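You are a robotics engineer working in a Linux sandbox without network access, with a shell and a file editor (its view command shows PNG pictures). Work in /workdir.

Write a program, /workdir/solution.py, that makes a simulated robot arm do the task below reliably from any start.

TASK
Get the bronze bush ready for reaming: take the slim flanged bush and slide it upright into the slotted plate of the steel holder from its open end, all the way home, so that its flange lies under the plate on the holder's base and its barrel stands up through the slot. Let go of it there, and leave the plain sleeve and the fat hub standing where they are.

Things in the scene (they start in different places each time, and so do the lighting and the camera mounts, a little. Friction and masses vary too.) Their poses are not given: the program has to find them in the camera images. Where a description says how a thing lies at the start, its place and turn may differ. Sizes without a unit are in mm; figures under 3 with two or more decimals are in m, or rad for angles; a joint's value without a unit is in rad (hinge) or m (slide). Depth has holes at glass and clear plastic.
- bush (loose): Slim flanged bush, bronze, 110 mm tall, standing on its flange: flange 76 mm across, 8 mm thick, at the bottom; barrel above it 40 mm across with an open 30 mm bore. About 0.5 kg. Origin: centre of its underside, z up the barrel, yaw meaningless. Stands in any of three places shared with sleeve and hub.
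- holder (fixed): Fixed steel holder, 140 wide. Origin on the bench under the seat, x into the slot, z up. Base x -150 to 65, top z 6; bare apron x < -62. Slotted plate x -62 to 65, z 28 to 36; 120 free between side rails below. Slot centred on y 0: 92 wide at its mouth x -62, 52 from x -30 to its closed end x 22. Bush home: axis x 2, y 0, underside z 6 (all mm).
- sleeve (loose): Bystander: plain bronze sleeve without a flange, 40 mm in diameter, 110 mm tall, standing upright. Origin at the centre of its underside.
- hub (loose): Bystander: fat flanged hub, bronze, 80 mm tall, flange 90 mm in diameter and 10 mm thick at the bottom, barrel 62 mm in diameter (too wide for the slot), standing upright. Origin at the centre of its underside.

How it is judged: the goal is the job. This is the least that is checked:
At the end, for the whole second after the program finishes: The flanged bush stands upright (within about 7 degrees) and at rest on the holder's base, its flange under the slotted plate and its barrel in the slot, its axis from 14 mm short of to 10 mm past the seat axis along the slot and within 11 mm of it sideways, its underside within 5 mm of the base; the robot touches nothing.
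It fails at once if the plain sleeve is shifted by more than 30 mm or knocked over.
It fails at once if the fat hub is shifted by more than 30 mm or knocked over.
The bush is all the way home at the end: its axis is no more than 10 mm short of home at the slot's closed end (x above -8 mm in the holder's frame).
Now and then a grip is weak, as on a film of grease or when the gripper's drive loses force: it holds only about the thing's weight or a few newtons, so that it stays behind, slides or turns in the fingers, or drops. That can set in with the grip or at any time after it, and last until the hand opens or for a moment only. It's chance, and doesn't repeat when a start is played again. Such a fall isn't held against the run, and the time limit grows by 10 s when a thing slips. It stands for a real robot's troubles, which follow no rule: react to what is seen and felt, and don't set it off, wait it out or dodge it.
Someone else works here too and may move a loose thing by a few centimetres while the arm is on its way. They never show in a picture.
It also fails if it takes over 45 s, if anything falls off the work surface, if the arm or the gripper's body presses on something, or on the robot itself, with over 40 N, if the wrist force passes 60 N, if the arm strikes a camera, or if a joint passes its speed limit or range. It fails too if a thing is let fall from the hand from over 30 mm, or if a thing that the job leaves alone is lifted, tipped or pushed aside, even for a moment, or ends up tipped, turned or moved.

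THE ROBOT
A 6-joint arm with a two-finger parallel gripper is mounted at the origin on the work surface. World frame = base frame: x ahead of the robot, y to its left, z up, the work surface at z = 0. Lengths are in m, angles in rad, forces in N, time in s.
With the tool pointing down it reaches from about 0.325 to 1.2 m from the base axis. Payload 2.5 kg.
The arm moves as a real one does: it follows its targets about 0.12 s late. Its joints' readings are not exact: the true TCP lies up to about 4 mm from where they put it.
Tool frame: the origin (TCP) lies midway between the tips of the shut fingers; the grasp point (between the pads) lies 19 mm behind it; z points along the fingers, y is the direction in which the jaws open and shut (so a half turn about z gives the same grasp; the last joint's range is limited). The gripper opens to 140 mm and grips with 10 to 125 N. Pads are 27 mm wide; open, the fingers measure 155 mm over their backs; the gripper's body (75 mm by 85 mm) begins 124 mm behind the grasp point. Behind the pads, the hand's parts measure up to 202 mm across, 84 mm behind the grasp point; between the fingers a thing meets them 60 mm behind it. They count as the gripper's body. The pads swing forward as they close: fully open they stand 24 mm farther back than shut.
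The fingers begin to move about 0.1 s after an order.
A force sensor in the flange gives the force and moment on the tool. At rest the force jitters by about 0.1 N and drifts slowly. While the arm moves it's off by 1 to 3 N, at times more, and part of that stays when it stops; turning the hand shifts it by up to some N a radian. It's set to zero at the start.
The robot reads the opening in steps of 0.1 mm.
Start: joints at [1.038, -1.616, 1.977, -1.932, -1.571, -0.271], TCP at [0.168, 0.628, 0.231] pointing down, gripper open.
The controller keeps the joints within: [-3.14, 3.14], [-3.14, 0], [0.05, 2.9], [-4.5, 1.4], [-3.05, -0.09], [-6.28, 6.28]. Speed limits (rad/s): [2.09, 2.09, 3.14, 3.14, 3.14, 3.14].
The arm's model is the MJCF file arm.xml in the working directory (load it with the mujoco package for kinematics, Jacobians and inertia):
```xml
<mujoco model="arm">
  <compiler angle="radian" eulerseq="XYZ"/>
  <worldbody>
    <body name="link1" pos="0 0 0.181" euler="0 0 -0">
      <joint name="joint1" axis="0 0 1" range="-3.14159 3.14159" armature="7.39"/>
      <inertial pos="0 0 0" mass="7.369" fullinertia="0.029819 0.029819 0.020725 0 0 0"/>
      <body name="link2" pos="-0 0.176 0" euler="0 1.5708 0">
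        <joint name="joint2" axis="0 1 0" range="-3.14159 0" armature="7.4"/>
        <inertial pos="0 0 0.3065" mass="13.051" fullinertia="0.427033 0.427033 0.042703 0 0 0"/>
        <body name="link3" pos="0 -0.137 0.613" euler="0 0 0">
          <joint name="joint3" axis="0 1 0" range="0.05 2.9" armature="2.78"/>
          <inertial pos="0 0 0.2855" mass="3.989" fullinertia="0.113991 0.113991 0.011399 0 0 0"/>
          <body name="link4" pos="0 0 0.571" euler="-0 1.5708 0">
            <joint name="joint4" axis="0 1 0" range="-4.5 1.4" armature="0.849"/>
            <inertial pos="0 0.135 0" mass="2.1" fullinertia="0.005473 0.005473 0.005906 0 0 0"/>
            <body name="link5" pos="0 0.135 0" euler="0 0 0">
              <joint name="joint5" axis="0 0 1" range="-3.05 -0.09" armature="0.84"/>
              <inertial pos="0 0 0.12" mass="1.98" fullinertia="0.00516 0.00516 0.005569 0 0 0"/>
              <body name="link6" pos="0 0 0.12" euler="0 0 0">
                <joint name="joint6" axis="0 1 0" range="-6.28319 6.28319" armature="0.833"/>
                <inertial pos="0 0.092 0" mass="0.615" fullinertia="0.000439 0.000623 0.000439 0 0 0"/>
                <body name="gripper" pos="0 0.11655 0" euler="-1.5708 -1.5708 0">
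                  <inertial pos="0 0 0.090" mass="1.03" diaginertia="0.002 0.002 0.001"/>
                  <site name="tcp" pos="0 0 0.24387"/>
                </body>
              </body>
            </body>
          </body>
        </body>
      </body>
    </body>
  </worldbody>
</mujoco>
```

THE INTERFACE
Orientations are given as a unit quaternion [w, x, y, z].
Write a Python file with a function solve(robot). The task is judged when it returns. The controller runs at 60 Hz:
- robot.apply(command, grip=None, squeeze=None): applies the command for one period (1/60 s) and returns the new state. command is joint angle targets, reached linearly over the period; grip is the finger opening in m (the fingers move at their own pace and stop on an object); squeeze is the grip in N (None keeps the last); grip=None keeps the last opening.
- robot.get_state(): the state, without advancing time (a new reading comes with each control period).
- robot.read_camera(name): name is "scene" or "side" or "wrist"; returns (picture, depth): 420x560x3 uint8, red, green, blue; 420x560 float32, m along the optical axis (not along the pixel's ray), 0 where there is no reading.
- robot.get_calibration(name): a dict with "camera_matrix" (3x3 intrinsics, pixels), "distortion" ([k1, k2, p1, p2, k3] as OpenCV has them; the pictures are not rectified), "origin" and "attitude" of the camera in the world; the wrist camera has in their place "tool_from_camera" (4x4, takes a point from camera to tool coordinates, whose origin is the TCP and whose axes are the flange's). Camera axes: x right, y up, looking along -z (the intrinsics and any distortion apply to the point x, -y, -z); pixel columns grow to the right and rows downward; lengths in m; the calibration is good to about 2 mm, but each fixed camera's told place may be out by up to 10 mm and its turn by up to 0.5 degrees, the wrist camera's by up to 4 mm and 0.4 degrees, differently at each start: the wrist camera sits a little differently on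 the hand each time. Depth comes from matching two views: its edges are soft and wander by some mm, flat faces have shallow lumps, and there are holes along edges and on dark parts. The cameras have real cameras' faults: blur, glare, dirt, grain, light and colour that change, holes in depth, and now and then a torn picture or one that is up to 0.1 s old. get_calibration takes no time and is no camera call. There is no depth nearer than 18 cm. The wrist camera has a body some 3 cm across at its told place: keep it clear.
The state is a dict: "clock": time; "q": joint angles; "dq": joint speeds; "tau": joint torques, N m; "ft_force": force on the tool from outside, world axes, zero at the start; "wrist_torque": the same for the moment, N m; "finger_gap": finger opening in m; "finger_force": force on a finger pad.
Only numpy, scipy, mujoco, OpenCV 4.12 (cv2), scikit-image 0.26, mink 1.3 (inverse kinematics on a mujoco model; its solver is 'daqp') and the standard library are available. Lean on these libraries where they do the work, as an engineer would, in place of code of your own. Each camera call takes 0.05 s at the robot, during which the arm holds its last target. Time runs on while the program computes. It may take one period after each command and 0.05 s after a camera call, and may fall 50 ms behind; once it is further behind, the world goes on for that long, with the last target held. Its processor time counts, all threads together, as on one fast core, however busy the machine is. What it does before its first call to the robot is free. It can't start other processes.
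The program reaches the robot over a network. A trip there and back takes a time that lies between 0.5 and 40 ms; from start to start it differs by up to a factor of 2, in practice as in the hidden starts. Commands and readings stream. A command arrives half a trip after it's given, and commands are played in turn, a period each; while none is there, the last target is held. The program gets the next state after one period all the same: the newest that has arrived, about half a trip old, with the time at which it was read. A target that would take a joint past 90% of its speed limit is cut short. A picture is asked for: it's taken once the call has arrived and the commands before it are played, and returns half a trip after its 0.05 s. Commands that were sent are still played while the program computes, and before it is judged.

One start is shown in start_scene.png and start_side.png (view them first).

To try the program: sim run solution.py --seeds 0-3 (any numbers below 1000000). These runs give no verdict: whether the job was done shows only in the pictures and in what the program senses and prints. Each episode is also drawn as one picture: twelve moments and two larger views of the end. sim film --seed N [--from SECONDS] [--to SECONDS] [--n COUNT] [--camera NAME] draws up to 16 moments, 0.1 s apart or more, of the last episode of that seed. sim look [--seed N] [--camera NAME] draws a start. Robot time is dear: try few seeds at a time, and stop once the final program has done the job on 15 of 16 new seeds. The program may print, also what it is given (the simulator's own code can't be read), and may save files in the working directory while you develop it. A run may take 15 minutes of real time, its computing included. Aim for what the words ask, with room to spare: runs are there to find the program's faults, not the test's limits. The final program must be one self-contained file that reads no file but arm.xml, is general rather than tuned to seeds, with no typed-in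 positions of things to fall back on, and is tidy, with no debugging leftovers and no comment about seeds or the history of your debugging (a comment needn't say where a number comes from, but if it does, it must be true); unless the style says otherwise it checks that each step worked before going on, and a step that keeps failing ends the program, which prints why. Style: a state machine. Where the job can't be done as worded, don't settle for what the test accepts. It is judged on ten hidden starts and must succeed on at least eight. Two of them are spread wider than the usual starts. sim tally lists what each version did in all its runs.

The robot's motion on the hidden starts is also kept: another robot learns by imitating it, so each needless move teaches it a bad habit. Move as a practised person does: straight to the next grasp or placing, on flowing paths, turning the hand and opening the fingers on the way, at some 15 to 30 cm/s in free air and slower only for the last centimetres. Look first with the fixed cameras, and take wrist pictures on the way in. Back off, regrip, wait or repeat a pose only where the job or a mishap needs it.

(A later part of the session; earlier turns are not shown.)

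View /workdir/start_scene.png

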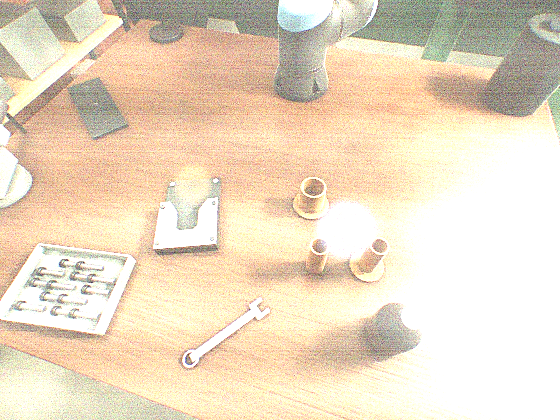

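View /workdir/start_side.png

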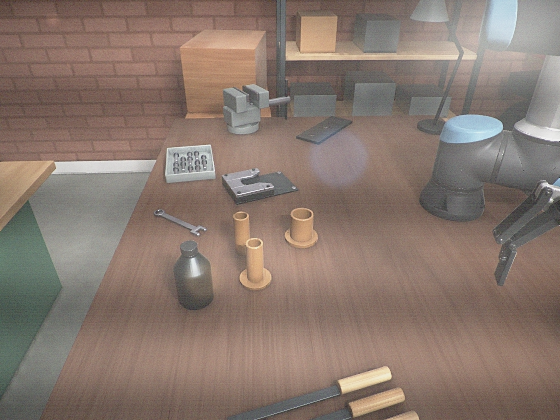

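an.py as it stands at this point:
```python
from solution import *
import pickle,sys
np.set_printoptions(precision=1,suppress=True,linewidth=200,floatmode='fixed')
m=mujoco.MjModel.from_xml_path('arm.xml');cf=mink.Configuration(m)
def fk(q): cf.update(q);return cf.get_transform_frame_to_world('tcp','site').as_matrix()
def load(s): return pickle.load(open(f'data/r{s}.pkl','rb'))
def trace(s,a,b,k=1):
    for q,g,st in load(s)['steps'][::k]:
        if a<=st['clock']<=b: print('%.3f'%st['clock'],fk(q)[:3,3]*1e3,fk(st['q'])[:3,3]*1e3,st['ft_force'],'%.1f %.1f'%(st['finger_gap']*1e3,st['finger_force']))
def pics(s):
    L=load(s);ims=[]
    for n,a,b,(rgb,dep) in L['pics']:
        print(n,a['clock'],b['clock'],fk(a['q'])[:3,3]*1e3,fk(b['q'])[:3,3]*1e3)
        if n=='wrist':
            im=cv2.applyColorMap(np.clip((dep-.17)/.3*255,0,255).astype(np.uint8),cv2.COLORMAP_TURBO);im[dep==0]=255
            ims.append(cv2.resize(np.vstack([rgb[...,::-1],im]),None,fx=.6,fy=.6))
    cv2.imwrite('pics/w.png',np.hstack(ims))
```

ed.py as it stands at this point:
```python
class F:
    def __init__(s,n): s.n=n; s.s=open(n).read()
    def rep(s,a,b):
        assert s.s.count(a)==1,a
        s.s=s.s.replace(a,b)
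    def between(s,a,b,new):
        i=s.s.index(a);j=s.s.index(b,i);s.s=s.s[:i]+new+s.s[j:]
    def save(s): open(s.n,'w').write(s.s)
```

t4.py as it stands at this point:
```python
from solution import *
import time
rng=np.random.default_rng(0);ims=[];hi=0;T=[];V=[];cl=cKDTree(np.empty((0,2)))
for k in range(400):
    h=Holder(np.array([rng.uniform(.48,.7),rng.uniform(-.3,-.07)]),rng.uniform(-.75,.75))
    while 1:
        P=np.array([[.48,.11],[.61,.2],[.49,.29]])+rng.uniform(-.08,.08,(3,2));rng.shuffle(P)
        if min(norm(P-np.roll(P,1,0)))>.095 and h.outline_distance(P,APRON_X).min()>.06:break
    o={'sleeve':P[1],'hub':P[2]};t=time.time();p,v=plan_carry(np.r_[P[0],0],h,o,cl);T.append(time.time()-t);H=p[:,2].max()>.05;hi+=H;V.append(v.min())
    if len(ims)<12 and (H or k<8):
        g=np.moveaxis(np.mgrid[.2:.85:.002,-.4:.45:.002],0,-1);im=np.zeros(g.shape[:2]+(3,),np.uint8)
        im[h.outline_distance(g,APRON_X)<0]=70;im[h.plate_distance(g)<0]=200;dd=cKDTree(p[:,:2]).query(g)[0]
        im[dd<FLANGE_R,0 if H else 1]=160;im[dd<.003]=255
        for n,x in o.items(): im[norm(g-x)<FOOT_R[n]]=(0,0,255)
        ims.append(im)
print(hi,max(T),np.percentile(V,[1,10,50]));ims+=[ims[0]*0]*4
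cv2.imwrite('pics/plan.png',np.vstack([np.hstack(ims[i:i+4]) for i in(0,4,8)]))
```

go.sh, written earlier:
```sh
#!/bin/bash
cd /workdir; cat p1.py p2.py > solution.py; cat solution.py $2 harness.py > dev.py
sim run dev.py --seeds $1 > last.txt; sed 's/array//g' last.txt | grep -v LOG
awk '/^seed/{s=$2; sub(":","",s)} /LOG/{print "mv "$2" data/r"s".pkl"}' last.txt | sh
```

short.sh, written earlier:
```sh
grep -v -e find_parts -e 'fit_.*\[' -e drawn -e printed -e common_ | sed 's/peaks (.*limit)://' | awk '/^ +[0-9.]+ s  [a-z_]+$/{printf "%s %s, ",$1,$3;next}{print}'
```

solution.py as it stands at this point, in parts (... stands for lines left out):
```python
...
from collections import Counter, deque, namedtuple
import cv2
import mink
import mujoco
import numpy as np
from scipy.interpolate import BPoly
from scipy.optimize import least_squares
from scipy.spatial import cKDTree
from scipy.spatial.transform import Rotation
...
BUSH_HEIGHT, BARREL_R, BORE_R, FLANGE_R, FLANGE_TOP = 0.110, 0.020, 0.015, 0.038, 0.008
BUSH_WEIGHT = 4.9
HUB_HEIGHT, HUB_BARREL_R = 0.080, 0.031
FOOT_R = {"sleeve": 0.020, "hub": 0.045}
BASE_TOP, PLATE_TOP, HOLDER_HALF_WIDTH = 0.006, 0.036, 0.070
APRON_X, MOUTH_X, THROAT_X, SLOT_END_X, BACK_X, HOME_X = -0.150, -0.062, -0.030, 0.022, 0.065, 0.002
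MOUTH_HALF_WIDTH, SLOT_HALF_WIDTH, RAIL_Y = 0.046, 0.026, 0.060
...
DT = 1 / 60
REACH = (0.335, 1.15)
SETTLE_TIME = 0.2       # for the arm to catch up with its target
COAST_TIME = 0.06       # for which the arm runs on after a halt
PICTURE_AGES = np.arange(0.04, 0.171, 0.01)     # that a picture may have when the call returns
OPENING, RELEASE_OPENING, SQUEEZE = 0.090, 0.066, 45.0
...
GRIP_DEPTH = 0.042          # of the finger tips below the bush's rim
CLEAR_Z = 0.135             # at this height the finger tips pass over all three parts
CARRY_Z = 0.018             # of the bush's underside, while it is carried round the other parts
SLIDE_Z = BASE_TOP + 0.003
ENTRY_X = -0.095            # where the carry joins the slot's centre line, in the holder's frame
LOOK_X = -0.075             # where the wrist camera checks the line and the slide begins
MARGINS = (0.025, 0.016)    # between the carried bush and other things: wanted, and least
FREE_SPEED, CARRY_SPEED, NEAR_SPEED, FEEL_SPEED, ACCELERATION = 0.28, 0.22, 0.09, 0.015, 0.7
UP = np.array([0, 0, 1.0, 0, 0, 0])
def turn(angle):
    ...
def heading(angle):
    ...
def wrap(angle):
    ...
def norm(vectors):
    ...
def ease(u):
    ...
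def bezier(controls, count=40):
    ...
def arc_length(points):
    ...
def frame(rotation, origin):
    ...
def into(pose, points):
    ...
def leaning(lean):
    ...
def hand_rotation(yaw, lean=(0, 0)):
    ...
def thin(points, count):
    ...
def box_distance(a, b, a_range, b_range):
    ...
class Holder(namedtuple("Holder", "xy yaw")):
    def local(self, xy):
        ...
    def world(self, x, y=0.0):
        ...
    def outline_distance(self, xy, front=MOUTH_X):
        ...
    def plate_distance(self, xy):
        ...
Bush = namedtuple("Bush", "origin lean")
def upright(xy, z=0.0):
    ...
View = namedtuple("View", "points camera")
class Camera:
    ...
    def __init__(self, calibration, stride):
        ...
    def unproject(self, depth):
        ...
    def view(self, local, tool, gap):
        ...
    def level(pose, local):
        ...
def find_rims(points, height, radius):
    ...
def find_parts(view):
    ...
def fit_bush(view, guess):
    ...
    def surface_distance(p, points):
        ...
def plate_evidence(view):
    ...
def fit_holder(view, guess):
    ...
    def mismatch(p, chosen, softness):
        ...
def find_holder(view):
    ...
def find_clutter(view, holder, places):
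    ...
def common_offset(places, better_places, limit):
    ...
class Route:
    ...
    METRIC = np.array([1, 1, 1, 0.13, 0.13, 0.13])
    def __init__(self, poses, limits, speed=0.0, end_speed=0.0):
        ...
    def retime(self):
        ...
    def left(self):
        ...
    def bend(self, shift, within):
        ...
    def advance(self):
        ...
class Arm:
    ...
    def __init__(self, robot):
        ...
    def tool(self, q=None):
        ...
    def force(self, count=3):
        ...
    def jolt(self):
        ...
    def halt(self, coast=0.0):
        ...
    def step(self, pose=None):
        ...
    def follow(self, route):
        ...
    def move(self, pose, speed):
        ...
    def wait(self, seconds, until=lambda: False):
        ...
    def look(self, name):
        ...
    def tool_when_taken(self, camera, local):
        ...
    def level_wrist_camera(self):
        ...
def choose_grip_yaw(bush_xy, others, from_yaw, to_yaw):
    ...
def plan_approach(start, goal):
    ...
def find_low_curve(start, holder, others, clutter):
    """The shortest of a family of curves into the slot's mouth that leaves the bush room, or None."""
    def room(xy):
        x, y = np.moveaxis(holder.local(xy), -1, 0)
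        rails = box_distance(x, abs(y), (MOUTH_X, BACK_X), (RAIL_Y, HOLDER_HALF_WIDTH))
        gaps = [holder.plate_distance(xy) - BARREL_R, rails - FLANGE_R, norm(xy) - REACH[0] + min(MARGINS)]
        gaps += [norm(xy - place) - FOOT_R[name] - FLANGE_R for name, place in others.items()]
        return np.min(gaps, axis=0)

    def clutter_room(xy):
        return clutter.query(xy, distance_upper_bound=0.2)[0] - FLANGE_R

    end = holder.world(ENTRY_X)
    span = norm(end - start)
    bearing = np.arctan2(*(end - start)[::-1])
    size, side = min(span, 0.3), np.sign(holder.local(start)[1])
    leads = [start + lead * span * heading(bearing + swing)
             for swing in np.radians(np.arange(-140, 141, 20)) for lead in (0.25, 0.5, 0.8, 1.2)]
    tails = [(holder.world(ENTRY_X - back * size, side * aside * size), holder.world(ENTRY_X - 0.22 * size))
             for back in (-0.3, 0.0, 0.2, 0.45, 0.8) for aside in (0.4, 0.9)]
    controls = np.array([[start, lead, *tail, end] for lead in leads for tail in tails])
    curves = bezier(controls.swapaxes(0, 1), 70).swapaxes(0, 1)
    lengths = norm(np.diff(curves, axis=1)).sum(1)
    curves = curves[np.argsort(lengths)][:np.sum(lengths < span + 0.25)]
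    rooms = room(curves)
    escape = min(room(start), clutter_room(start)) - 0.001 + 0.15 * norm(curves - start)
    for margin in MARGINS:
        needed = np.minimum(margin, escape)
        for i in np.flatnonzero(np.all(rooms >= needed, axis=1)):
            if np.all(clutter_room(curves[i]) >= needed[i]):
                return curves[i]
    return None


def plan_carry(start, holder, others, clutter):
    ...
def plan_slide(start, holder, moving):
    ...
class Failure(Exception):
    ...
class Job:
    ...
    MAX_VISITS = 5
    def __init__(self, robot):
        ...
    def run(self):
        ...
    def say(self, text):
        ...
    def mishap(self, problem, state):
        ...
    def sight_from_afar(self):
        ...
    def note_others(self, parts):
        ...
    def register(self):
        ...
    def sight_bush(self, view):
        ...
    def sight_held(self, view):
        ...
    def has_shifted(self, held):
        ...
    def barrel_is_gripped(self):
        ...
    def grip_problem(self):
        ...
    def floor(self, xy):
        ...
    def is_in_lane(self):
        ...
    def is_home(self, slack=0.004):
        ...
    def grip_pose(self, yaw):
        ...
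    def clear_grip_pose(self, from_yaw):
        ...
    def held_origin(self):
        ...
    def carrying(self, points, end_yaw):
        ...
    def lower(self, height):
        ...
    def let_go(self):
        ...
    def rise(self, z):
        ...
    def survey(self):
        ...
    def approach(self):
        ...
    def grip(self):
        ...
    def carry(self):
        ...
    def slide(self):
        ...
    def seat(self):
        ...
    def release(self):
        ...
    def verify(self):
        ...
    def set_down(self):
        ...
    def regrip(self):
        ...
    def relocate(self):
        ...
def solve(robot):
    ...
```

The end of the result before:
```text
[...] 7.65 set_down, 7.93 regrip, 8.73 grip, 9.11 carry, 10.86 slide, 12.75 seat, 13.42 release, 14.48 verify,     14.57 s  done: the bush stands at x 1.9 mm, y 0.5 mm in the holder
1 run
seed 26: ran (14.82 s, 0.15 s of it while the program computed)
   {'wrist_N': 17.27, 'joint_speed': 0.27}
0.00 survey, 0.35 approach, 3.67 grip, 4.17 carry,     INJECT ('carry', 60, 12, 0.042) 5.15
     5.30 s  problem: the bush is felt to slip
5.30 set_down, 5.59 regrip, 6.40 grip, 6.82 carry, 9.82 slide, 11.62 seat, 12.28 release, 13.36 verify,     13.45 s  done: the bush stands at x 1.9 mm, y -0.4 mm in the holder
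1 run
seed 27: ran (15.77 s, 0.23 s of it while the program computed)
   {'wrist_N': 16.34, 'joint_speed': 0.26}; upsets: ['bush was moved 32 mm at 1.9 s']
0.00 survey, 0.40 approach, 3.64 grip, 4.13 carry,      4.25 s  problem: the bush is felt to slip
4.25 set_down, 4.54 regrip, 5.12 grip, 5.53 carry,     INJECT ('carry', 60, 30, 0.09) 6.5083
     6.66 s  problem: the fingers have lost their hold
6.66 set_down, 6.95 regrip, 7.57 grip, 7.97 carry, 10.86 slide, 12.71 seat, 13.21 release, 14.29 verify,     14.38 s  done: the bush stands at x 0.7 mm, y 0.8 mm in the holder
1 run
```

```bash
cd /workdir; python -c "
from an import *
trace(27,3.95,4.6,2)"
(cat verbose.py; echo "CASE=1"; cat inject.py; echo "_PLAN[1]=('carry',120,14,.046); find_low_curve=lambda *a,f=find_low_curve: f(*a) if _I['fired'] else None") > inj.py; ./go.sh 5-6 inj.py | bash short.sh; grep drawn last.txt; sed -n '/^class Job/,$p' solution.py
```

```text
3.967 [437.4 260.9  68.0] [437.3 260.9  68.0] [-2.0 -0.5 -0.0] 44.7 0.0
4.000 [437.4 260.9  68.0] [437.4 261.0  68.1] [-3.9 -9.3 17.8] 37.8 43.8
4.033 [437.4 260.9  68.0] [437.7 261.0  68.3] [-1.0 -2.2  3.7] 37.7 45.7
4.150 [437.4 260.9  68.0] [437.7 260.9  68.3] [-0.7 -1.4  4.4] 37.7 45.7
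4.183 [437.4 260.9  68.3] [437.7 260.9  68.3] [-0.8 -1.2  1.9] 37.7 44.7
4.217 [437.4 260.8  69.1] [437.7 261.0  68.2] [-1.1 -0.9  3.8] 37.7 44.9
4.250 [437.4 260.6  70.7] [437.7 260.9  68.3] [-0.9 -0.3 -1.3] 38.1 32.2
4.283 [437.3 260.8  68.1] [437.4 260.9  68.3] [-1.7 -1.4 -1.3] 38.5 16.5
4.317 [437.3 260.8  68.1] [437.3 260.8  68.7] [-1.8 -1.7 -0.3] 38.6 13.6
4.350 [437.3 260.8  68.1] [437.4 260.8  68.8] [-1.8 -1.4  1.5] 38.6 12.7
4.383 [437.3 260.8  68.1] [437.4 260.8  68.7] [-1.3 -0.5  1.7] 38.6 12.6
4.417 [437.3 260.8  68.1] [437.4 260.8  68.5] [-0.7 -0.8  1.1] 38.6 12.7
4.450 [437.3 260.8  68.1] [437.4 260.8  68.4] [-1.0 -0.7  1.8] 38.6 12.6
4.575 [437.3 260.8  68.1] [437.4 260.8  68.2] [-1.0 -0.5  1.7] 38.6 12.6
seed 5: ran (12.22 s, 0.26 s of it while the program computed)
   {'wrist_N': 7.37, 'joint_speed': 0.23}
0.06 survey, 0.42 approach, 4.42 grip, 4.89 carry,     INJECT ('carry', 120, 14, 0.046) 6.875
     7.01 s  problem: the bush is felt to slip
7.01 set_down, 8.60 regrip, 8.60 relocate,                 fit_bush None
                fit_bush None
     9.05 s  problem: no upright bush is to be seen
9.05 relocate,                 fit_bush None
                fit_bush None
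     9.50 s  problem: no upright bush is to be seen
9.50 relocate,                 fit_bush None
     9.95 s  problem: no upright bush is to be seen
9.95 relocate,                 fit_bush None
    10.41 s  problem: no upright bush is to be seen
10.41 relocate,                 fit_bush None
    10.86 s  problem: no upright bush is to be seen
    Stopped: relocate was tried 5 times; last problem: no upright bush is to be seen
seed 6: ran (11.07 s, 0.19 s of it while the program computed)
   {'wrist_N': 7.61, 'joint_speed': 0.23}
0.05 survey, 0.41 approach, 4.03 grip, 4.52 carry,     INJECT ('carry', 120, 14, 0.046) 6.5
     6.63 s  problem: the bush is felt to slip
6.63 set_down, 6.92 regrip,                 fit_bush None
                fit_bush None
7.55 relocate,                 fit_bush None
     7.99 s  problem: no upright bush is to be seen
7.99 relocate,                 fit_bush None
     8.43 s  problem: no upright bush is to be seen
8.43 relocate,                 fit_bush None
     8.88 s  problem: no upright bush is to be seen
8.88 relocate,                 fit_bush None
     9.32 s  problem: no upright bush is to be seen
9.32 relocate,                 fit_bush None
     9.77 s  problem: no upright bush is to be seen
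    Stopped: relocate was tried 5 times; last problem: no upright bush is to be seen
2 run
seed 5 drawn, picture: /workdir/pics/film_44_5.png
seed 6 drawn, picture: /workdir/pics/film_44_6.png
class Job:
    """Each state is a method that does one step, checks it and returns the next state."""
    MAX_VISITS = 5

    def __init__(self, robot):
        self.arm = Arm(robot)
        self.holder = None
        self.bush = None                # its pose when last seen
        self.others = {}                # places of the sleeve and the hub
        self.clutter = None             # everything else that stands up from the bench
        self.close = {}                 # the parts' places by the wrist camera
        self.registered = False
        self.held = None                # the gripped bush's origin in tool coordinates
        self.unloaded = 0.0             # the vertical force reading with an empty hand
        self.aloft = 0                  # periods since the gripped bush was lifted
        self.grip_z = 0.0               # the TCP's height when it was gripped
        self.gripped = None             # the readings with the grip settled
        self.doubted = False            # whether this grip has already been checked for a slip
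        self.speed = 0.0                # that the carry hands on to the slide
        self.visits = Counter()
        self.problem = ""

    def run(self):
        state = self.survey
        while state is not None:
            self.visits[state] += 1
            if self.visits[state] > self.MAX_VISITS:
                raise Failure(f"{state.__name__} was tried {self.MAX_VISITS} times; last problem: {self.problem}")
            self.say(state.__name__)
            state = state()

    def say(self, text):
        print(f"{self.arm.state['clock']:5.2f} s  {text}")

    def mishap(self, problem, state):
        self.problem = problem
        self.say(f"problem: {problem}")
        return state

    # Seeing and feeling.

    def sight_from_afar(self):
        """The parts that the fixed cameras show; the scene camera has the better depth."""
        return {**find_parts(self.arm.look("side")), **find_parts(self.arm.look("scene"))}

    def note_others(self, parts):
        """Take in bystanders that are new or have been moved."""
        for name, xy in parts.items():
            if name != "bush" and (name not in self.others or norm(xy - self.others[name]) > 0.008):
                self.others[name] = xy

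    def register(self):
        """Shift the fixed cameras, and what they saw, to agree with the wrist camera."""
        parts = self.sight_from_afar()
        offset = common_offset(parts, self.close, 0.02)
        for name in ("scene", "side"):
            self.arm.cameras[name].mount[:2, 3] += offset
        self.holder = Holder(self.holder.xy + offset, self.holder.yaw)
        self.others = {name: self.close.get(name, xy + offset) for name, xy in self.others.items()}
        self.note_others({name: xy + offset for name, xy in parts.items()})
        self.registered = True

    def sight_bush(self, view):
        """Take in the parts that a wrist view shows; True if the bush is among them."""
        parts = find_parts(view)
        self.close.update(parts)
        rim = parts.pop("bush", None)
        self.others.update(parts)
        bush = fit_bush(view, self.bush if rim is None else upright(rim))
        if bush is None:
            tops = view.points[abs(view.points[:, 2] - BUSH_HEIGHT) < 0.015, :2]
            tops = tops[norm(tops - self.bush.origin[:2]) < 0.06]
            bush = fit_bush(view, upright(tops.mean(0))) if len(tops) else None
        if bush is None or any(norm(bush.origin[:2] - xy) < FLANGE_R for xy in parts.values()):
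            return False
        self.bush = bush
        return True

    def sight_held(self, view):
        """The gripped bush's origin in tool coordinates by a wrist view, or None."""
        tool = view.camera @ np.linalg.inv(self.arm.cameras["wrist"].mount)
        bush = fit_bush(view, Bush(tool[:3, :3] @ self.held + tool[:3, 3], self.arm.pose[4:]))
        if bush is None:
            return None
        self.bush = bush
        return into(tool, bush.origin)

    def has_shifted(self, held):
        return norm(held - self.held) > 0.004 or norm(self.bush.lean - self.arm.pose[4:]) > 0.06

    def barrel_is_gripped(self):
        state = self.arm.state
        return abs(state["finger_gap"] - 2 * BARREL_R) < 0.005 and state["finger_force"] > 0.4 * SQUEEZE

    def grip_problem(self):
        """What feels wrong about the grip, if anything; to be called every period."""
        if not self.barrel_is_gripped():
            return "the fingers have lost their hold"
        now, then = self.arm.state, self.gripped
        if (abs(now["finger_gap"] - then["finger_gap"]) > 0.0006
                or abs(now["finger_force"] - then["finger_force"]) > 0.12 * SQUEEZE):
            return "the bush is felt to slip"
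        self.aloft = self.aloft + 1 if self.arm.tool()[2, 3] > self.grip_z + 0.0015 else 0
        if self.aloft >= 8 and self.unloaded - self.arm.force(8)[2] < 0.35 * BUSH_WEIGHT:
            return "the bush's weight is not on the hand"
        return None

    def floor(self, xy):
        """The height of what is under a flange at this place."""
        return BASE_TOP if self.holder.outline_distance(xy, APRON_X) < FLANGE_R else 0.0

    def is_in_lane(self):
        x, y = self.holder.local(self.bush.origin[:2])
        return ENTRY_X - 0.03 < x < SLOT_END_X and abs(y) < 0.03

    def is_home(self, slack=0.004):
        x, y = self.holder.local(self.bush.origin[:2])
        return (abs(x - HOME_X) < slack and abs(y) < 0.008
                and abs(self.bush.origin[2] - BASE_TOP) < 0.006 and norm(self.bush.lean) < 0.08)

    # Poses and small moves.

    def grip_pose(self, yaw):
        lean = self.bush.lean * (norm(self.bush.lean) > 0.04)
        return np.r_[self.bush.origin + leaning(self.bush.lean)[:, 2] * (BUSH_HEIGHT - GRIP_DEPTH), yaw, lean]

    def clear_grip_pose(self, from_yaw):
        return self.grip_pose(choose_grip_yaw(self.bush.origin[:2], self.others, from_yaw, self.holder.yaw))

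    def held_origin(self):
        pose = self.arm.pose
        return pose[:3] + hand_rotation(pose[3], pose[4:]) @ self.held

    def carrying(self, points, end_yaw):
        """Hand poses that take the bush's underside through these points, turning and righting it."""
        along, start = arc_length(points), self.arm.pose
        yaws = start[3] + wrap(end_yaw - start[3]) * ease(along / (0.9 * along[-1]))
        leans = np.outer(1 - ease(along / 0.03), start[4:])
        return np.array([np.r_[point - hand_rotation(yaw, lean) @ self.held, yaw, lean]
                         for point, yaw, lean in zip(points, yaws, leans)])

    def lower(self, height):
        """Lower the bush from about this height until it is felt to stand; True if it was."""
        arm = self.arm
        drops = np.linspace(0, max(height, 0) + 0.003, 20)
        speeds = np.interp(height - drops, [0.002, 0.01, 0.04], [0.007, 0.04, NEAR_SPEED])
        hanging = arm.force(8)[2]
        for _ in arm.follow(Route(arm.pose - np.outer(drops, UP), speeds)):
            if arm.force(2)[2] - hanging > 0.7 * BUSH_WEIGHT:
                arm.halt()
                return True
        return False

    def let_go(self):
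        arm = self.arm
        arm.grip = RELEASE_OPENING
        if not arm.wait(2.0, until=lambda: arm.state["finger_gap"] > RELEASE_OPENING - 0.012):
            raise Failure("the fingers don't open")

    def rise(self, z):
        self.arm.move(self.arm.pose + UP * max(z - self.arm.pose[2], 0), CARRY_SPEED)
        self.arm.wait(SETTLE_TIME)

    # The states.

    def survey(self):
        arm = self.arm
        scene, side = arm.look("scene"), arm.look("side")
        parts, side_parts = find_parts(scene), find_parts(side)
        offset = common_offset(side_parts, parts, 0.03)
        arm.cameras["side"].mount[:2, 3] += offset
        self.holder = self.holder or find_holder(scene)
        last_resort = self.visits[self.survey] > 2
        if self.holder is None and last_resort:
            holder = find_holder(side)
            self.holder = holder and Holder(holder.xy + offset, holder.yaw)
        if self.holder is None:
            return self.mishap("the holder is not to be seen", self.survey)
        parts = {**{name: xy + offset for name, xy in side_parts.items()}, **parts}
        self.note_others(parts)
        if "bush" not in parts:
            return self.mishap("the bush is not to be seen", self.survey)
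        if len(self.others) < 2 and not last_resort:
            return self.mishap("the sleeve or the hub is not to be seen", self.survey)
        self.bush = upright(parts["bush"])
        self.clutter = find_clutter(scene, self.holder, [parts["bush"], *self.others.values()])
        arm.level_wrist_camera()
        return self.approach

    def approach(self):
        arm = self.arm
        arm.grip = OPENING
        route = plan_approach(arm.pose, self.clear_grip_pose(arm.pose[3]))
        looks = [0.082, 0.050]      # way left at each look; the last is just before the tips pass the rim
        for _ in arm.follow(route):
            if not looks and norm(arm.jolt()) > 10:
                arm.halt()
                return self.mishap("the fingers met something on the way down", self.relocate)
            if looks and route.left < looks[0]:
                looks.pop(0)
                if self.sight_bush(arm.look("wrist")) or (not looks and self.sight_bush(arm.look("wrist"))):
                    shift = self.clear_grip_pose(route.poses[-1, 3]) - route.poses[-1]
                    slight = norm(shift * Route.METRIC) < 0.01
                    route.bend(shift, route.left - (0.01 if slight else GRIP_DEPTH - 0.002))
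                elif not looks:
                    return self.mishap("the bush is not under the hand", self.relocate)
        return self.grip

    def grip(self):
        arm = self.arm
        arm.grip = 0.0
        arm.wait(0.1)
        self.unloaded = arm.force(20)[2]
        if not self.registered:
            self.register()
        if not arm.wait(0.8, until=self.barrel_is_gripped):
            return self.mishap("the fingers have no firm hold of the barrel", self.regrip)
        arm.wait(0.05)
        self.grip_z, self.aloft, self.speed = arm.tool()[2, 3], 0, 0.0
        self.held = into(arm.tool(), self.bush.origin)
        held = self.sight_held(arm.level_wrist_camera())
        if held is None:
            held = self.sight_held(arm.level_wrist_camera())
        if held is not None:
            self.held = held
            if self.has_shifted(held):
                return self.mishap("the bush sits askew in the fingers", self.regrip)
        self.gripped, self.doubted = arm.state, False
        return self.slide if self.is_in_lane() else self.carry

    def carry(self):
        arm = self.arm
        points, speeds = plan_carry(self.held_origin(), self.holder, self.others, self.clutter)
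        route = Route(self.carrying(points, self.holder.yaw), speeds, end_speed=NEAR_SPEED)
        for _ in arm.follow(route):
            if self.aloft > 20 and norm(arm.jolt()) > 12:
                arm.halt()
                return self.mishap("the bush met something on the way", self.set_down)
            problem = self.grip_problem()
            if problem:
                arm.halt(COAST_TIME)
                return self.mishap(problem, self.set_down)
        self.speed = route.speed
        return self.slide

    def slide(self):
        arm = self.arm
        speed, self.speed = self.speed, 0.0
        view = arm.look("wrist")
        holder = fit_holder(view, self.holder)
        if holder is None:
            view = arm.look("wrist")
            holder = fit_holder(view, self.holder)
        self.holder = holder or self.holder
        held = self.sight_held(view)
        if held is not None and self.has_shifted(held):
            return self.mishap("the bush has shifted in the fingers", self.set_down)
        points, speeds = plan_slide(self.held_origin(), self.holder, moving=speed > 0)
        route = Route(self.carrying(points, arm.pose[3]), speeds, speed)
        for _ in arm.follow(route):
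            jolt = arm.jolt()
            resistance = -jolt[:2] @ heading(self.holder.yaw)
            # At the slot's end the bush pivots in the fingers until its flange bears on the base.
            at_end = route.left < 0.01 and max(resistance, jolt[2]) > 2.2
            if route.done > 0.004 and (at_end or resistance > 7):
                arm.halt()
                break
            problem = self.grip_problem()
            if problem:
                arm.halt(COAST_TIME)
                return self.mishap(problem, self.set_down)
        return self.seat

    def seat(self):
        arm = self.arm
        arm.wait(0.05)
        view = arm.look("wrist")
        self.holder = fit_holder(view, self.holder) or self.holder
        held = self.sight_held(view)
        if held is None:
            self.bush = Bush(self.held_origin(), np.zeros(2))
        if not self.is_home():
            if held is None or self.has_shifted(held):
                return self.mishap("the bush has shifted in the fingers, short of home", self.set_down)
            return self.mishap("the bush has stopped short of home", self.slide)
        height = self.bush.origin[2] - BASE_TOP
        if not self.lower(height) and self.unloaded - arm.force(8)[2] > 0.6 * BUSH_WEIGHT:
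            return self.mishap("the bush is not felt to stand on the base", self.seat)
        return self.release

    def release(self):
        self.let_go()
        self.rise(CLEAR_Z + 0.025)
        return self.verify

    def verify(self):
        view = self.arm.look("wrist")
        self.holder = fit_holder(view, self.holder) or self.holder
        if not self.sight_bush(view):
            return self.mishap("the bush is not seen in the holder", self.relocate)
        if not self.is_home(slack=0.006):
            return self.mishap("the bush is not home", self.approach)
        x, y = 1000 * self.holder.local(self.bush.origin[:2])
        self.say(f"done: the bush stands at x {x:.1f} mm, y {y:.1f} mm in the holder")
        return None

    def set_down(self):
        """Stand the bush on what is under it, unless it proves to be held as well as before."""
        arm = self.arm
        arm.wait(SETTLE_TIME)
        if arm.state["finger_gap"] > BARREL_R:
            held = self.sight_held(arm.look("wrist"))
            if held is not None:
                if not (self.doubted or self.has_shifted(held) or self.grip_problem()):
                    self.doubted = True
                    return self.slide if self.is_in_lane() else self.carry
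                origin = self.bush.origin
                height = origin[2] - FLANGE_R * np.sin(norm(self.bush.lean)) - self.floor(origin[:2])
            else:
                origin = self.held_origin()
                hanging = self.unloaded - arm.force(8)[2] > 0.5 * BUSH_WEIGHT
                height = origin[2] - self.floor(origin[:2]) if hanging else 0.0
                self.bush = Bush(origin, np.zeros(2))
            if height > 0.001:
                self.lower(height)
        return self.regrip

    def regrip(self):
        """Open the fingers, and grip afresh on the spot if the bush stands between them."""
        arm = self.arm
        if arm.state["finger_gap"] < BARREL_R:
            return self.relocate
        self.let_go()
        arm.wait(SETTLE_TIME)
        if not self.sight_bush(arm.look("wrist")):
            return self.relocate
        if self.is_home():
            return self.release
        goal = self.grip_pose(arm.pose[3])
        along, across, _ = into(arm.tool(), goal[:3])
        if abs(along) > 0.025 or abs(across) > 0.016 or norm(self.bush.lean) > 0.16:
            return self.relocate
        arm.move(goal, NEAR_SPEED)
        return self.grip

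    def relocate(self):
        """Lift the empty hand clear and find the bush anew."""
        arm = self.arm
        self.rise(CLEAR_Z + 0.05)
        parts = self.sight_from_afar()
        self.note_others(parts)
        if "bush" in parts:
            self.bush = upright(parts["bush"], self.floor(parts["bush"]))
        if self.sight_bush(arm.look("wrist")):
            return self.verify if self.is_home() else self.approach
        if "bush" in parts:
            return self.approach
        return self.mishap("no upright bush is to be seen", self.relocate)


def solve(robot):
    try:
        Job(robot).run()
    except Failure as failure:
        print(f"Stopped: {failure}")
```

View /workdir/pics/film_44_5.png

```bash
cd /workdir; grep -A6 'felt to slip' last.txt; python -c "
from an import *
trace(5,6.9,8.7,6)"
```

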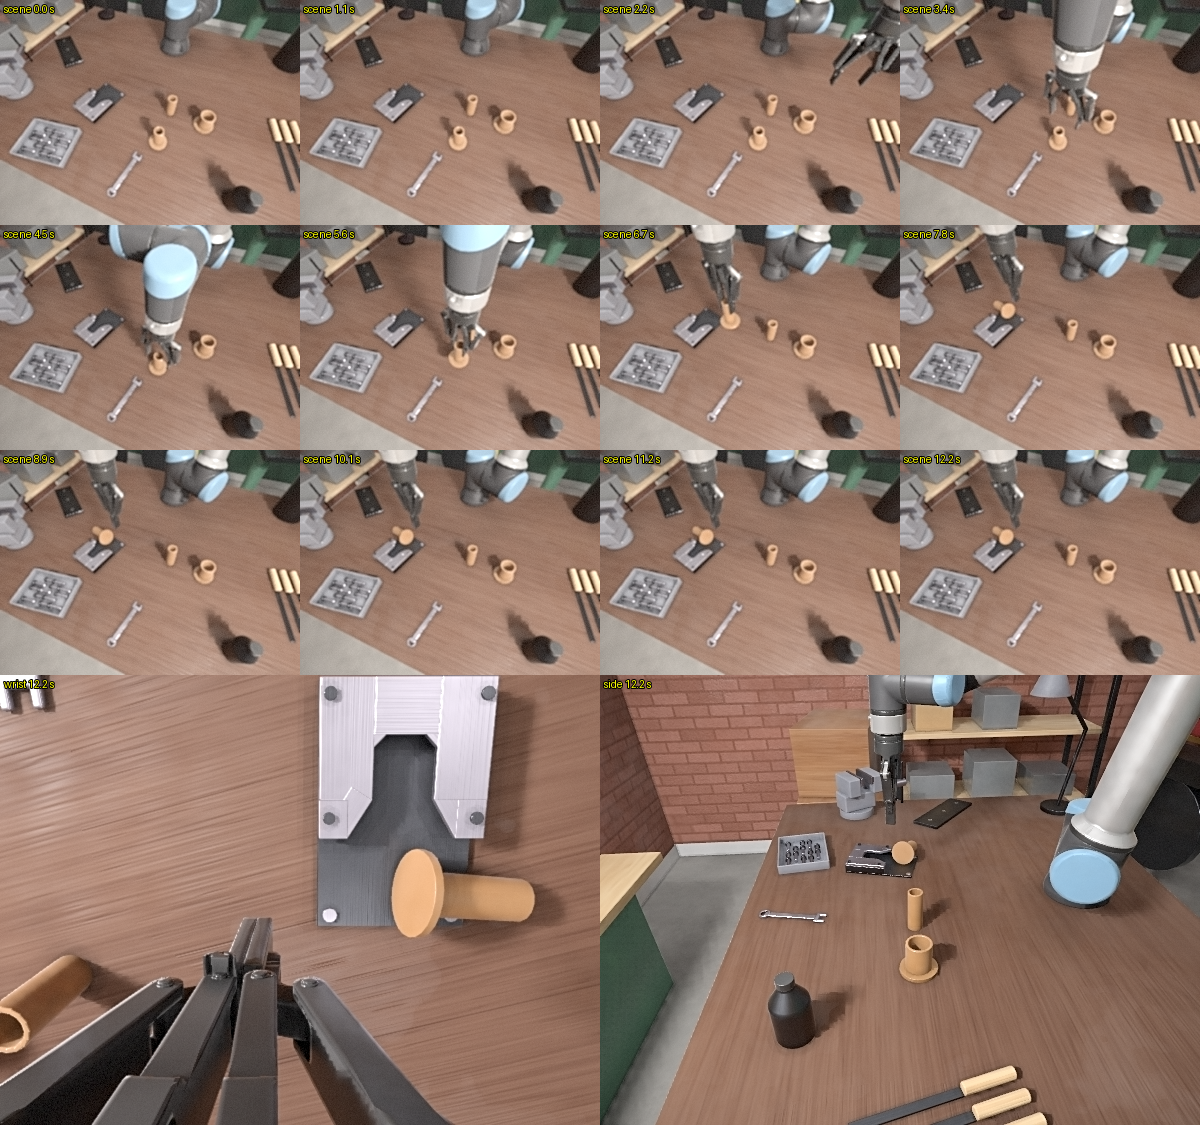

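```text
     7.01 s  problem: the bush is felt to slip
     7.01 s  set_down
                fit_bush [555.2, -92.2, 24.9, 194.7, -213.2]
     8.60 s  regrip
     8.60 s  relocate
                find_parts {'hub': [505.4, 296.2], 'sleeve': [496.9, 132.5]}
                find_parts {'hub': [505.0, 296.3], 'sleeve': [497.2, 133.2]}
--
     6.63 s  problem: the bush is felt to slip
     6.63 s  set_down
                fit_bush [509.8, -52.4, 15.2, 456.1, -80.7]
     6.92 s  regrip
                find_parts {}
                fit_bush None
                fit_bush None
6.942 [543.3 -91.7 216.1] [556.5 -65.8 217.0] [ 4.3 -0.2 -7.2] 38.1 44.6
7.042 [543.5 -90.3 215.6] [546.5 -85.3 216.1] [ 5.3 -1.2  0.7] 44.7 0.0
7.142 [543.5 -90.3 215.6] [542.8 -92.1 215.6] [ 4.0 -2.7 -0.4] 46.0 0.0
7.317 [543.5 -90.3 215.4] [543.5 -90.4 215.6] [ 3.5 -2.5  0.1] 27.8 0.0
7.417 [543.5 -90.3 212.6] [543.5 -90.3 215.4] [ 3.1 -2.7  0.2] 2.9 0.0
7.517 [543.5 -90.3 208.9] [543.6 -90.3 213.5] [ 3.9 -1.7  0.3] 0.0 0.0
7.617 [543.5 -90.3 206.4] [543.5 -90.3 210.1] [ 3.5 -3.3 -0.4] 0.0 0.0
7.717 [543.5 -90.3 204.8] [543.5 -90.3 207.3] [ 3.4 -2.5 -0.1] 0.0 0.0
7.817 [543.5 -90.3 203.7] [543.5 -90.3 205.4] [ 3.4 -2.1 -0.5] 0.0 0.0
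7.917 [543.5 -90.3 202.9] [543.5 -90.3 204.1] [ 3.9 -2.4  0.0] 0.0 0.0
8.017 [543.5 -90.3 202.1] [543.5 -90.3 203.2] [ 4.1 -1.6  0.3] 0.0 0.0
8.117 [543.5 -90.3 201.4] [543.5 -90.3 202.4] [ 3.7 -2.3  0.3] 0.0 0.0
8.217 [543.5 -90.3 200.7] [543.5 -90.3 201.7] [ 3.3 -2.2  0.2] 0.0 0.0
8.317 [543.5 -90.3 200.0] [543.5 -90.3 201.0] [ 4.2 -1.9  0.5] 0.0 0.0
8.417 [543.5 -90.3 199.4] [543.5 -90.3 200.3] [ 4.3 -1.7  0.4] 0.0 0.0
8.517 [543.5 -90.3 199.0] [543.5 -90.3 199.6] [ 4.3 -1.7  0.4] 0.0 0.0
8.617 [543.5 -90.3 198.6] [543.5 -90.3 199.1] [ 4.4 -1.4  0.3] 0.0 0.0
```

```bash
cd /workdir; python - <<'E'
from ed import F
f=F('p2.py')
f.between("    tails = [","    controls =",'''    tails = [(holder.world(ENTRY_X - back * size, side * aside * size), holder.world(ENTRY_X - run * size))
             for back in (-0.6, -0.3, 0.0, 0.2, 0.45, 0.8) for aside in (0.4, 0.9) for run in (0.22, 0.45)]
''')
f.rep("lengths < span + 0.25","lengths < span + 0.3")
f.rep('''        if arm.state["finger_gap"] > BARREL_R:
            held''','''        if arm.state["finger_gap"] < BARREL_R or arm.state["finger_force"] < 1:
            xy = self.held_origin()[:2]
            self.bush = upright(xy, self.floor(xy))
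        else:
            held''')
f.save()
E
cat p1.py p2.py > solution.py; OMP_NUM_THREADS=1 python t4.py
(cat verbose.py; echo "CASE=1"; cat inject.py; echo "_PLAN[1]=('edge',-0.8,30,.06)") > inj.py; ./go.sh 28 inj.py | bash short.sh; grep -A9 problem last.txt
cat >> inj.py <<'E'
def regrip(self):
    self.let_go(); return self.relocate
Job.regrip = regrip
E
./go.sh 29 inj.py | bash short.sh;  grep -A18 problem last.txt
```

```text
8 0.048236846923828125 [0.0886597 0.09      0.09     ]
seed 28: ran (12.87 s, 0.34 s of it while the program computed)
   {'wrist_N': 10.49, 'joint_speed': 0.26}
0.03 survey, 0.40 approach, 3.58 grip, 4.07 carry,     INJECT ('edge', -0.8, 30, 0.06) 5.5833
     5.73 s  problem: the fingers have lost their hold
5.73 set_down, 5.93 regrip, 6.58 grip, 6.98 carry, 8.13 slide, 9.67 seat, 10.32 release, 11.40 verify,     11.48 s  done: the bush stands at x 1.2 mm, y -0.7 mm in the holder
1 run
     5.73 s  problem: the fingers have lost their hold
     5.73 s  set_down
     5.93 s  regrip
                find_parts {'bush': [482.2, 66.5]}
                fit_bush [491.0, 61.4, 4.1, -61.9, -106.5]
     6.58 s  grip
                fit_bush [491.9, 62.5, 4.1, -63.6, -103.3]
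     6.98 s  carry
     8.13 s  slide
                fit_holder [627.2, -31.5, -551.3]
seed 29: ran (19.46 s, 0.44 s of it while the program computed)
   {'wrist_N': 12.77, 'joint_speed': 0.26}
0.03 survey, 0.42 approach, 3.62 grip, 4.11 carry,     INJECT ('edge', -0.8, 30, 0.06) 6.2417
     6.39 s  problem: the fingers have lost their hold
6.39 set_down, 6.59 regrip, 6.61 relocate, 7.79 approach, 9.16 grip, 9.64 carry,      9.90 s  problem: the bush is felt to slip
9.90 set_down, 10.18 regrip, 10.40 relocate, 11.64 approach, 12.94 grip, 13.44 carry, 14.80 slide, 16.33 seat, 16.90 release, 17.98 verify,     18.07 s  done: the bush stands at x 2.3 mm, y 0.3 mm in the holder
1 run
     6.39 s  problem: the fingers have lost their hold
     6.39 s  set_down
     6.59 s  regrip
     6.61 s  relocate
                find_parts {'hub': [578.4, 249.3], 'bush': [429.2, 27.8], 'sleeve': [513.9, 161.9]}
                find_parts {'hub': [578.9, 249.1], 'bush': [427.3, 30.9], 'sleeve': [513.9, 162.8]}
                find_parts {'bush': [429.8, 26.6], 'sleeve': [512.7, 159.5]}
                fit_bush [440.5, 22.3, 4.3, -46.7, -120.7]
     7.79 s  approach
                find_parts {'bush': [429.4, 26.8], 'sleeve': [511.9, 159.9]}
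                fit_bush [440.3, 22.8, 4.2, -42.6, -117.1]
                find_parts {'bush': [429.4, 26.7], 'sleeve': [512.1, 159.3]}
                fit_bush [440.8, 23.0, 4.3, -41.3, -121.0]
     9.16 s  grip
                fit_bush [439.9, 22.3, 4.3, -38.1, -113.9]
     9.64 s  carry
     9.90 s  problem: the bush is felt to slip
     9.90 s  set_down
                fit_bush [438.2, 21.5, 5.6, -40.7, -101.8]
    10.18 s  regrip
    10.40 s  relocate
                find_parts {'hub': [578.8, 248.9], 'bush': [427.7, 26.2], 'sleeve': [514.3, 161.9]}
                find_parts {'hub': [578.9, 249.4], 'bush': [427.5, 30.8], 'sleeve': [513.9, 162.5]}
                find_parts {'bush': [428.0, 26.1], 'sleeve': [512.3, 159.7]}
                fit_bush [438.8, 22.1, 4.2, -42.5, -118.5]
    11.64 s  approach
                find_parts {'bush': [428.0, 25.9], 'sleeve': [512.4, 159.6]}
                fit_bush [439.8, 21.5, 4.2, -47.3, -124.6]
                find_parts {'bush': [428.0, 26.0], 'sleeve': [511.9, 159.1]}
                fit_bush [438.2, 21.9, 4.2, -45.6, -111.5]
    12.94 s  grip
                fit_bush [437.9, 21.2, 4.2, -41.1, -106.4]
    13.44 s  carry
    14.80 s  slide
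                fit_holder [579.5, -84.8, -260.8]
```

```bash
cd /workdir; python - <<'E'
from ed import F
f=F('p2.py')
f.between('        if arm.state["finger_gap"] < BARREL_R or','    def regrip(self','''        origin = self.held_origin()
        if arm.state["finger_gap"] < BARREL_R or arm.state["finger_force"] < 1:
            self.bush = upright(origin[:2], self.floor(origin[:2]))
            return self.regrip
        held = self.sight_held(arm.look("wrist"))
        if held is None:
            hanging = self.unloaded - arm.force(8)[2] > 0.5 * BUSH_WEIGHT
            self.bush = upright(origin[:2], origin[2] if hanging else self.floor(origin[:2]))
        elif not (self.doubted or self.has_shifted(held) or self.grip_problem()):
            self.doubted = True
            return self.slide if self.is_in_lane() else self.carry
        origin, lean = self.bush
        height = origin[2] - FLANGE_R * np.sin(norm(lean)) - self.floor(origin[:2])
        if height > 0.001:
            self.lower(height)
        return self.regrip

''')
f.save()
E
cat p1.py p2.py > solution.py
python - <<'E'
import re,ast
s=open('solution.py').read();t=ast.parse(s)
names={n.name for n in ast.walk(t) if isinstance(n,ast.FunctionDef)}|set(re.findall(r'\b[A-Z][A-Z_]{2,}\b',s))
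print([n for n in names if len(re.findall(r'\b'+n+r'\b',s))<2], len(s.splitlines()), max(map(len,s.splitlines())), 'seed' in s)
E
md5sum solution.py; sim run solution.py --seeds 1000-1007 | tee f1.txt | bash short.sh
```

```text
['solve', 'TM_CCORR'] 935 114 False
3440069d2023c98e252b85d60935a1ed  solution.py
seed 1000: ran (13.08 s, 0.23 s of it while the program computed)
   {'wrist_N': 17.08, 'joint_speed': 0.23}; upsets: ['bush was moved 30 mm at 2.2 s']
0.05 survey, 0.43 approach, 4.15 grip, 4.67 carry, 8.10 slide, 9.94 seat, 10.59 release, 11.68 verify,     11.77 s  done: the bush stands at x 1.3 mm, y 0.4 mm in the holder
seed 1001: ran (13.74 s, 0.23 s of it while the program computed)
   {'wrist_N': 11.66, 'joint_speed': 0.32}; upsets: ['bush was moved 31 mm at 2.4 s']
0.06 survey, 0.40 approach, 3.58 grip, 4.06 carry, 8.88 slide, 10.65 seat, 11.29 release, 12.36 verify,     12.43 s  done: the bush stands at x 1.9 mm, y 0.6 mm in the holder
seed 1002: ran (12.67 s, 0.22 s of it while the program computed)
   {'wrist_N': 11.05, 'joint_speed': 0.23}
0.05 survey, 0.39 approach, 4.29 grip, 4.78 carry, 7.92 slide, 9.61 seat, 10.19 release, 11.28 verify,     11.36 s  done: the bush stands at x 2.4 mm, y 0.5 mm in the holder
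seed 1003: ran (13.96 s, 0.23 s of it while the program computed)
   {'wrist_N': 12.53, 'joint_speed': 0.25}; upsets: ['bush was moved 34 mm at 2.2 s']
0.05 survey, 0.38 approach, 3.97 grip, 4.45 carry, 9.05 slide, 10.88 seat, 11.50 release, 12.57 verify,     12.65 s  done: the bush stands at x 1.2 mm, y -0.0 mm in the holder
seed 1004: ran (12.72 s, 0.15 s of it while the program computed)
   {'wrist_N': 12.73, 'joint_speed': 0.27}; upsets: ['bush was moved 32 mm at 2.1 s']
0.00 survey, 0.38 approach, 3.63 grip, 4.12 carry, 7.78 slide, 9.62 seat, 10.24 release, 11.32 verify,     11.41 s  done: the bush stands at x 1.3 mm, y 0.1 mm in the holder
seed 1005: ran (13.18 s, 0.21 s of it while the program computed)
   {'wrist_N': 17.43, 'joint_speed': 0.28}
0.04 survey, 0.37 approach, 3.74 grip, 4.22 carry, 8.38 slide, 10.19 seat, 10.72 release, 11.80 verify,     11.88 s  done: the bush stands at x 1.9 mm, y -0.4 mm in the holder
seed 1006: ran (13.1 s, 0.23 s of it while the program computed)
   {'wrist_N': 15.07, 'joint_speed': 0.23}; upsets: ['bush was moved 27 mm at 2.7 s']
0.04 survey, 0.43 approach, 4.03 grip, 4.53 carry, 8.08 slide, 9.97 seat, 10.61 release, 11.69 verify,     11.78 s  done: the bush stands at x 1.4 mm, y -0.3 mm in the holder
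seed 1007: ran (12.1 s, 0.23 s of it while the program computed)
   {'wrist_N': 17.62, 'joint_speed': 0.27}; upsets: ['bush was moved 19 mm at 1.8 s']
0.04 survey, 0.42 approach, 3.58 grip, 4.08 carry, 7.16 slide, 9.04 seat, 9.61 release, 10.69 verify,     10.78 s  done: the bush stands at x 1.2 mm, y -0.1 mm in the holder
8 run
```

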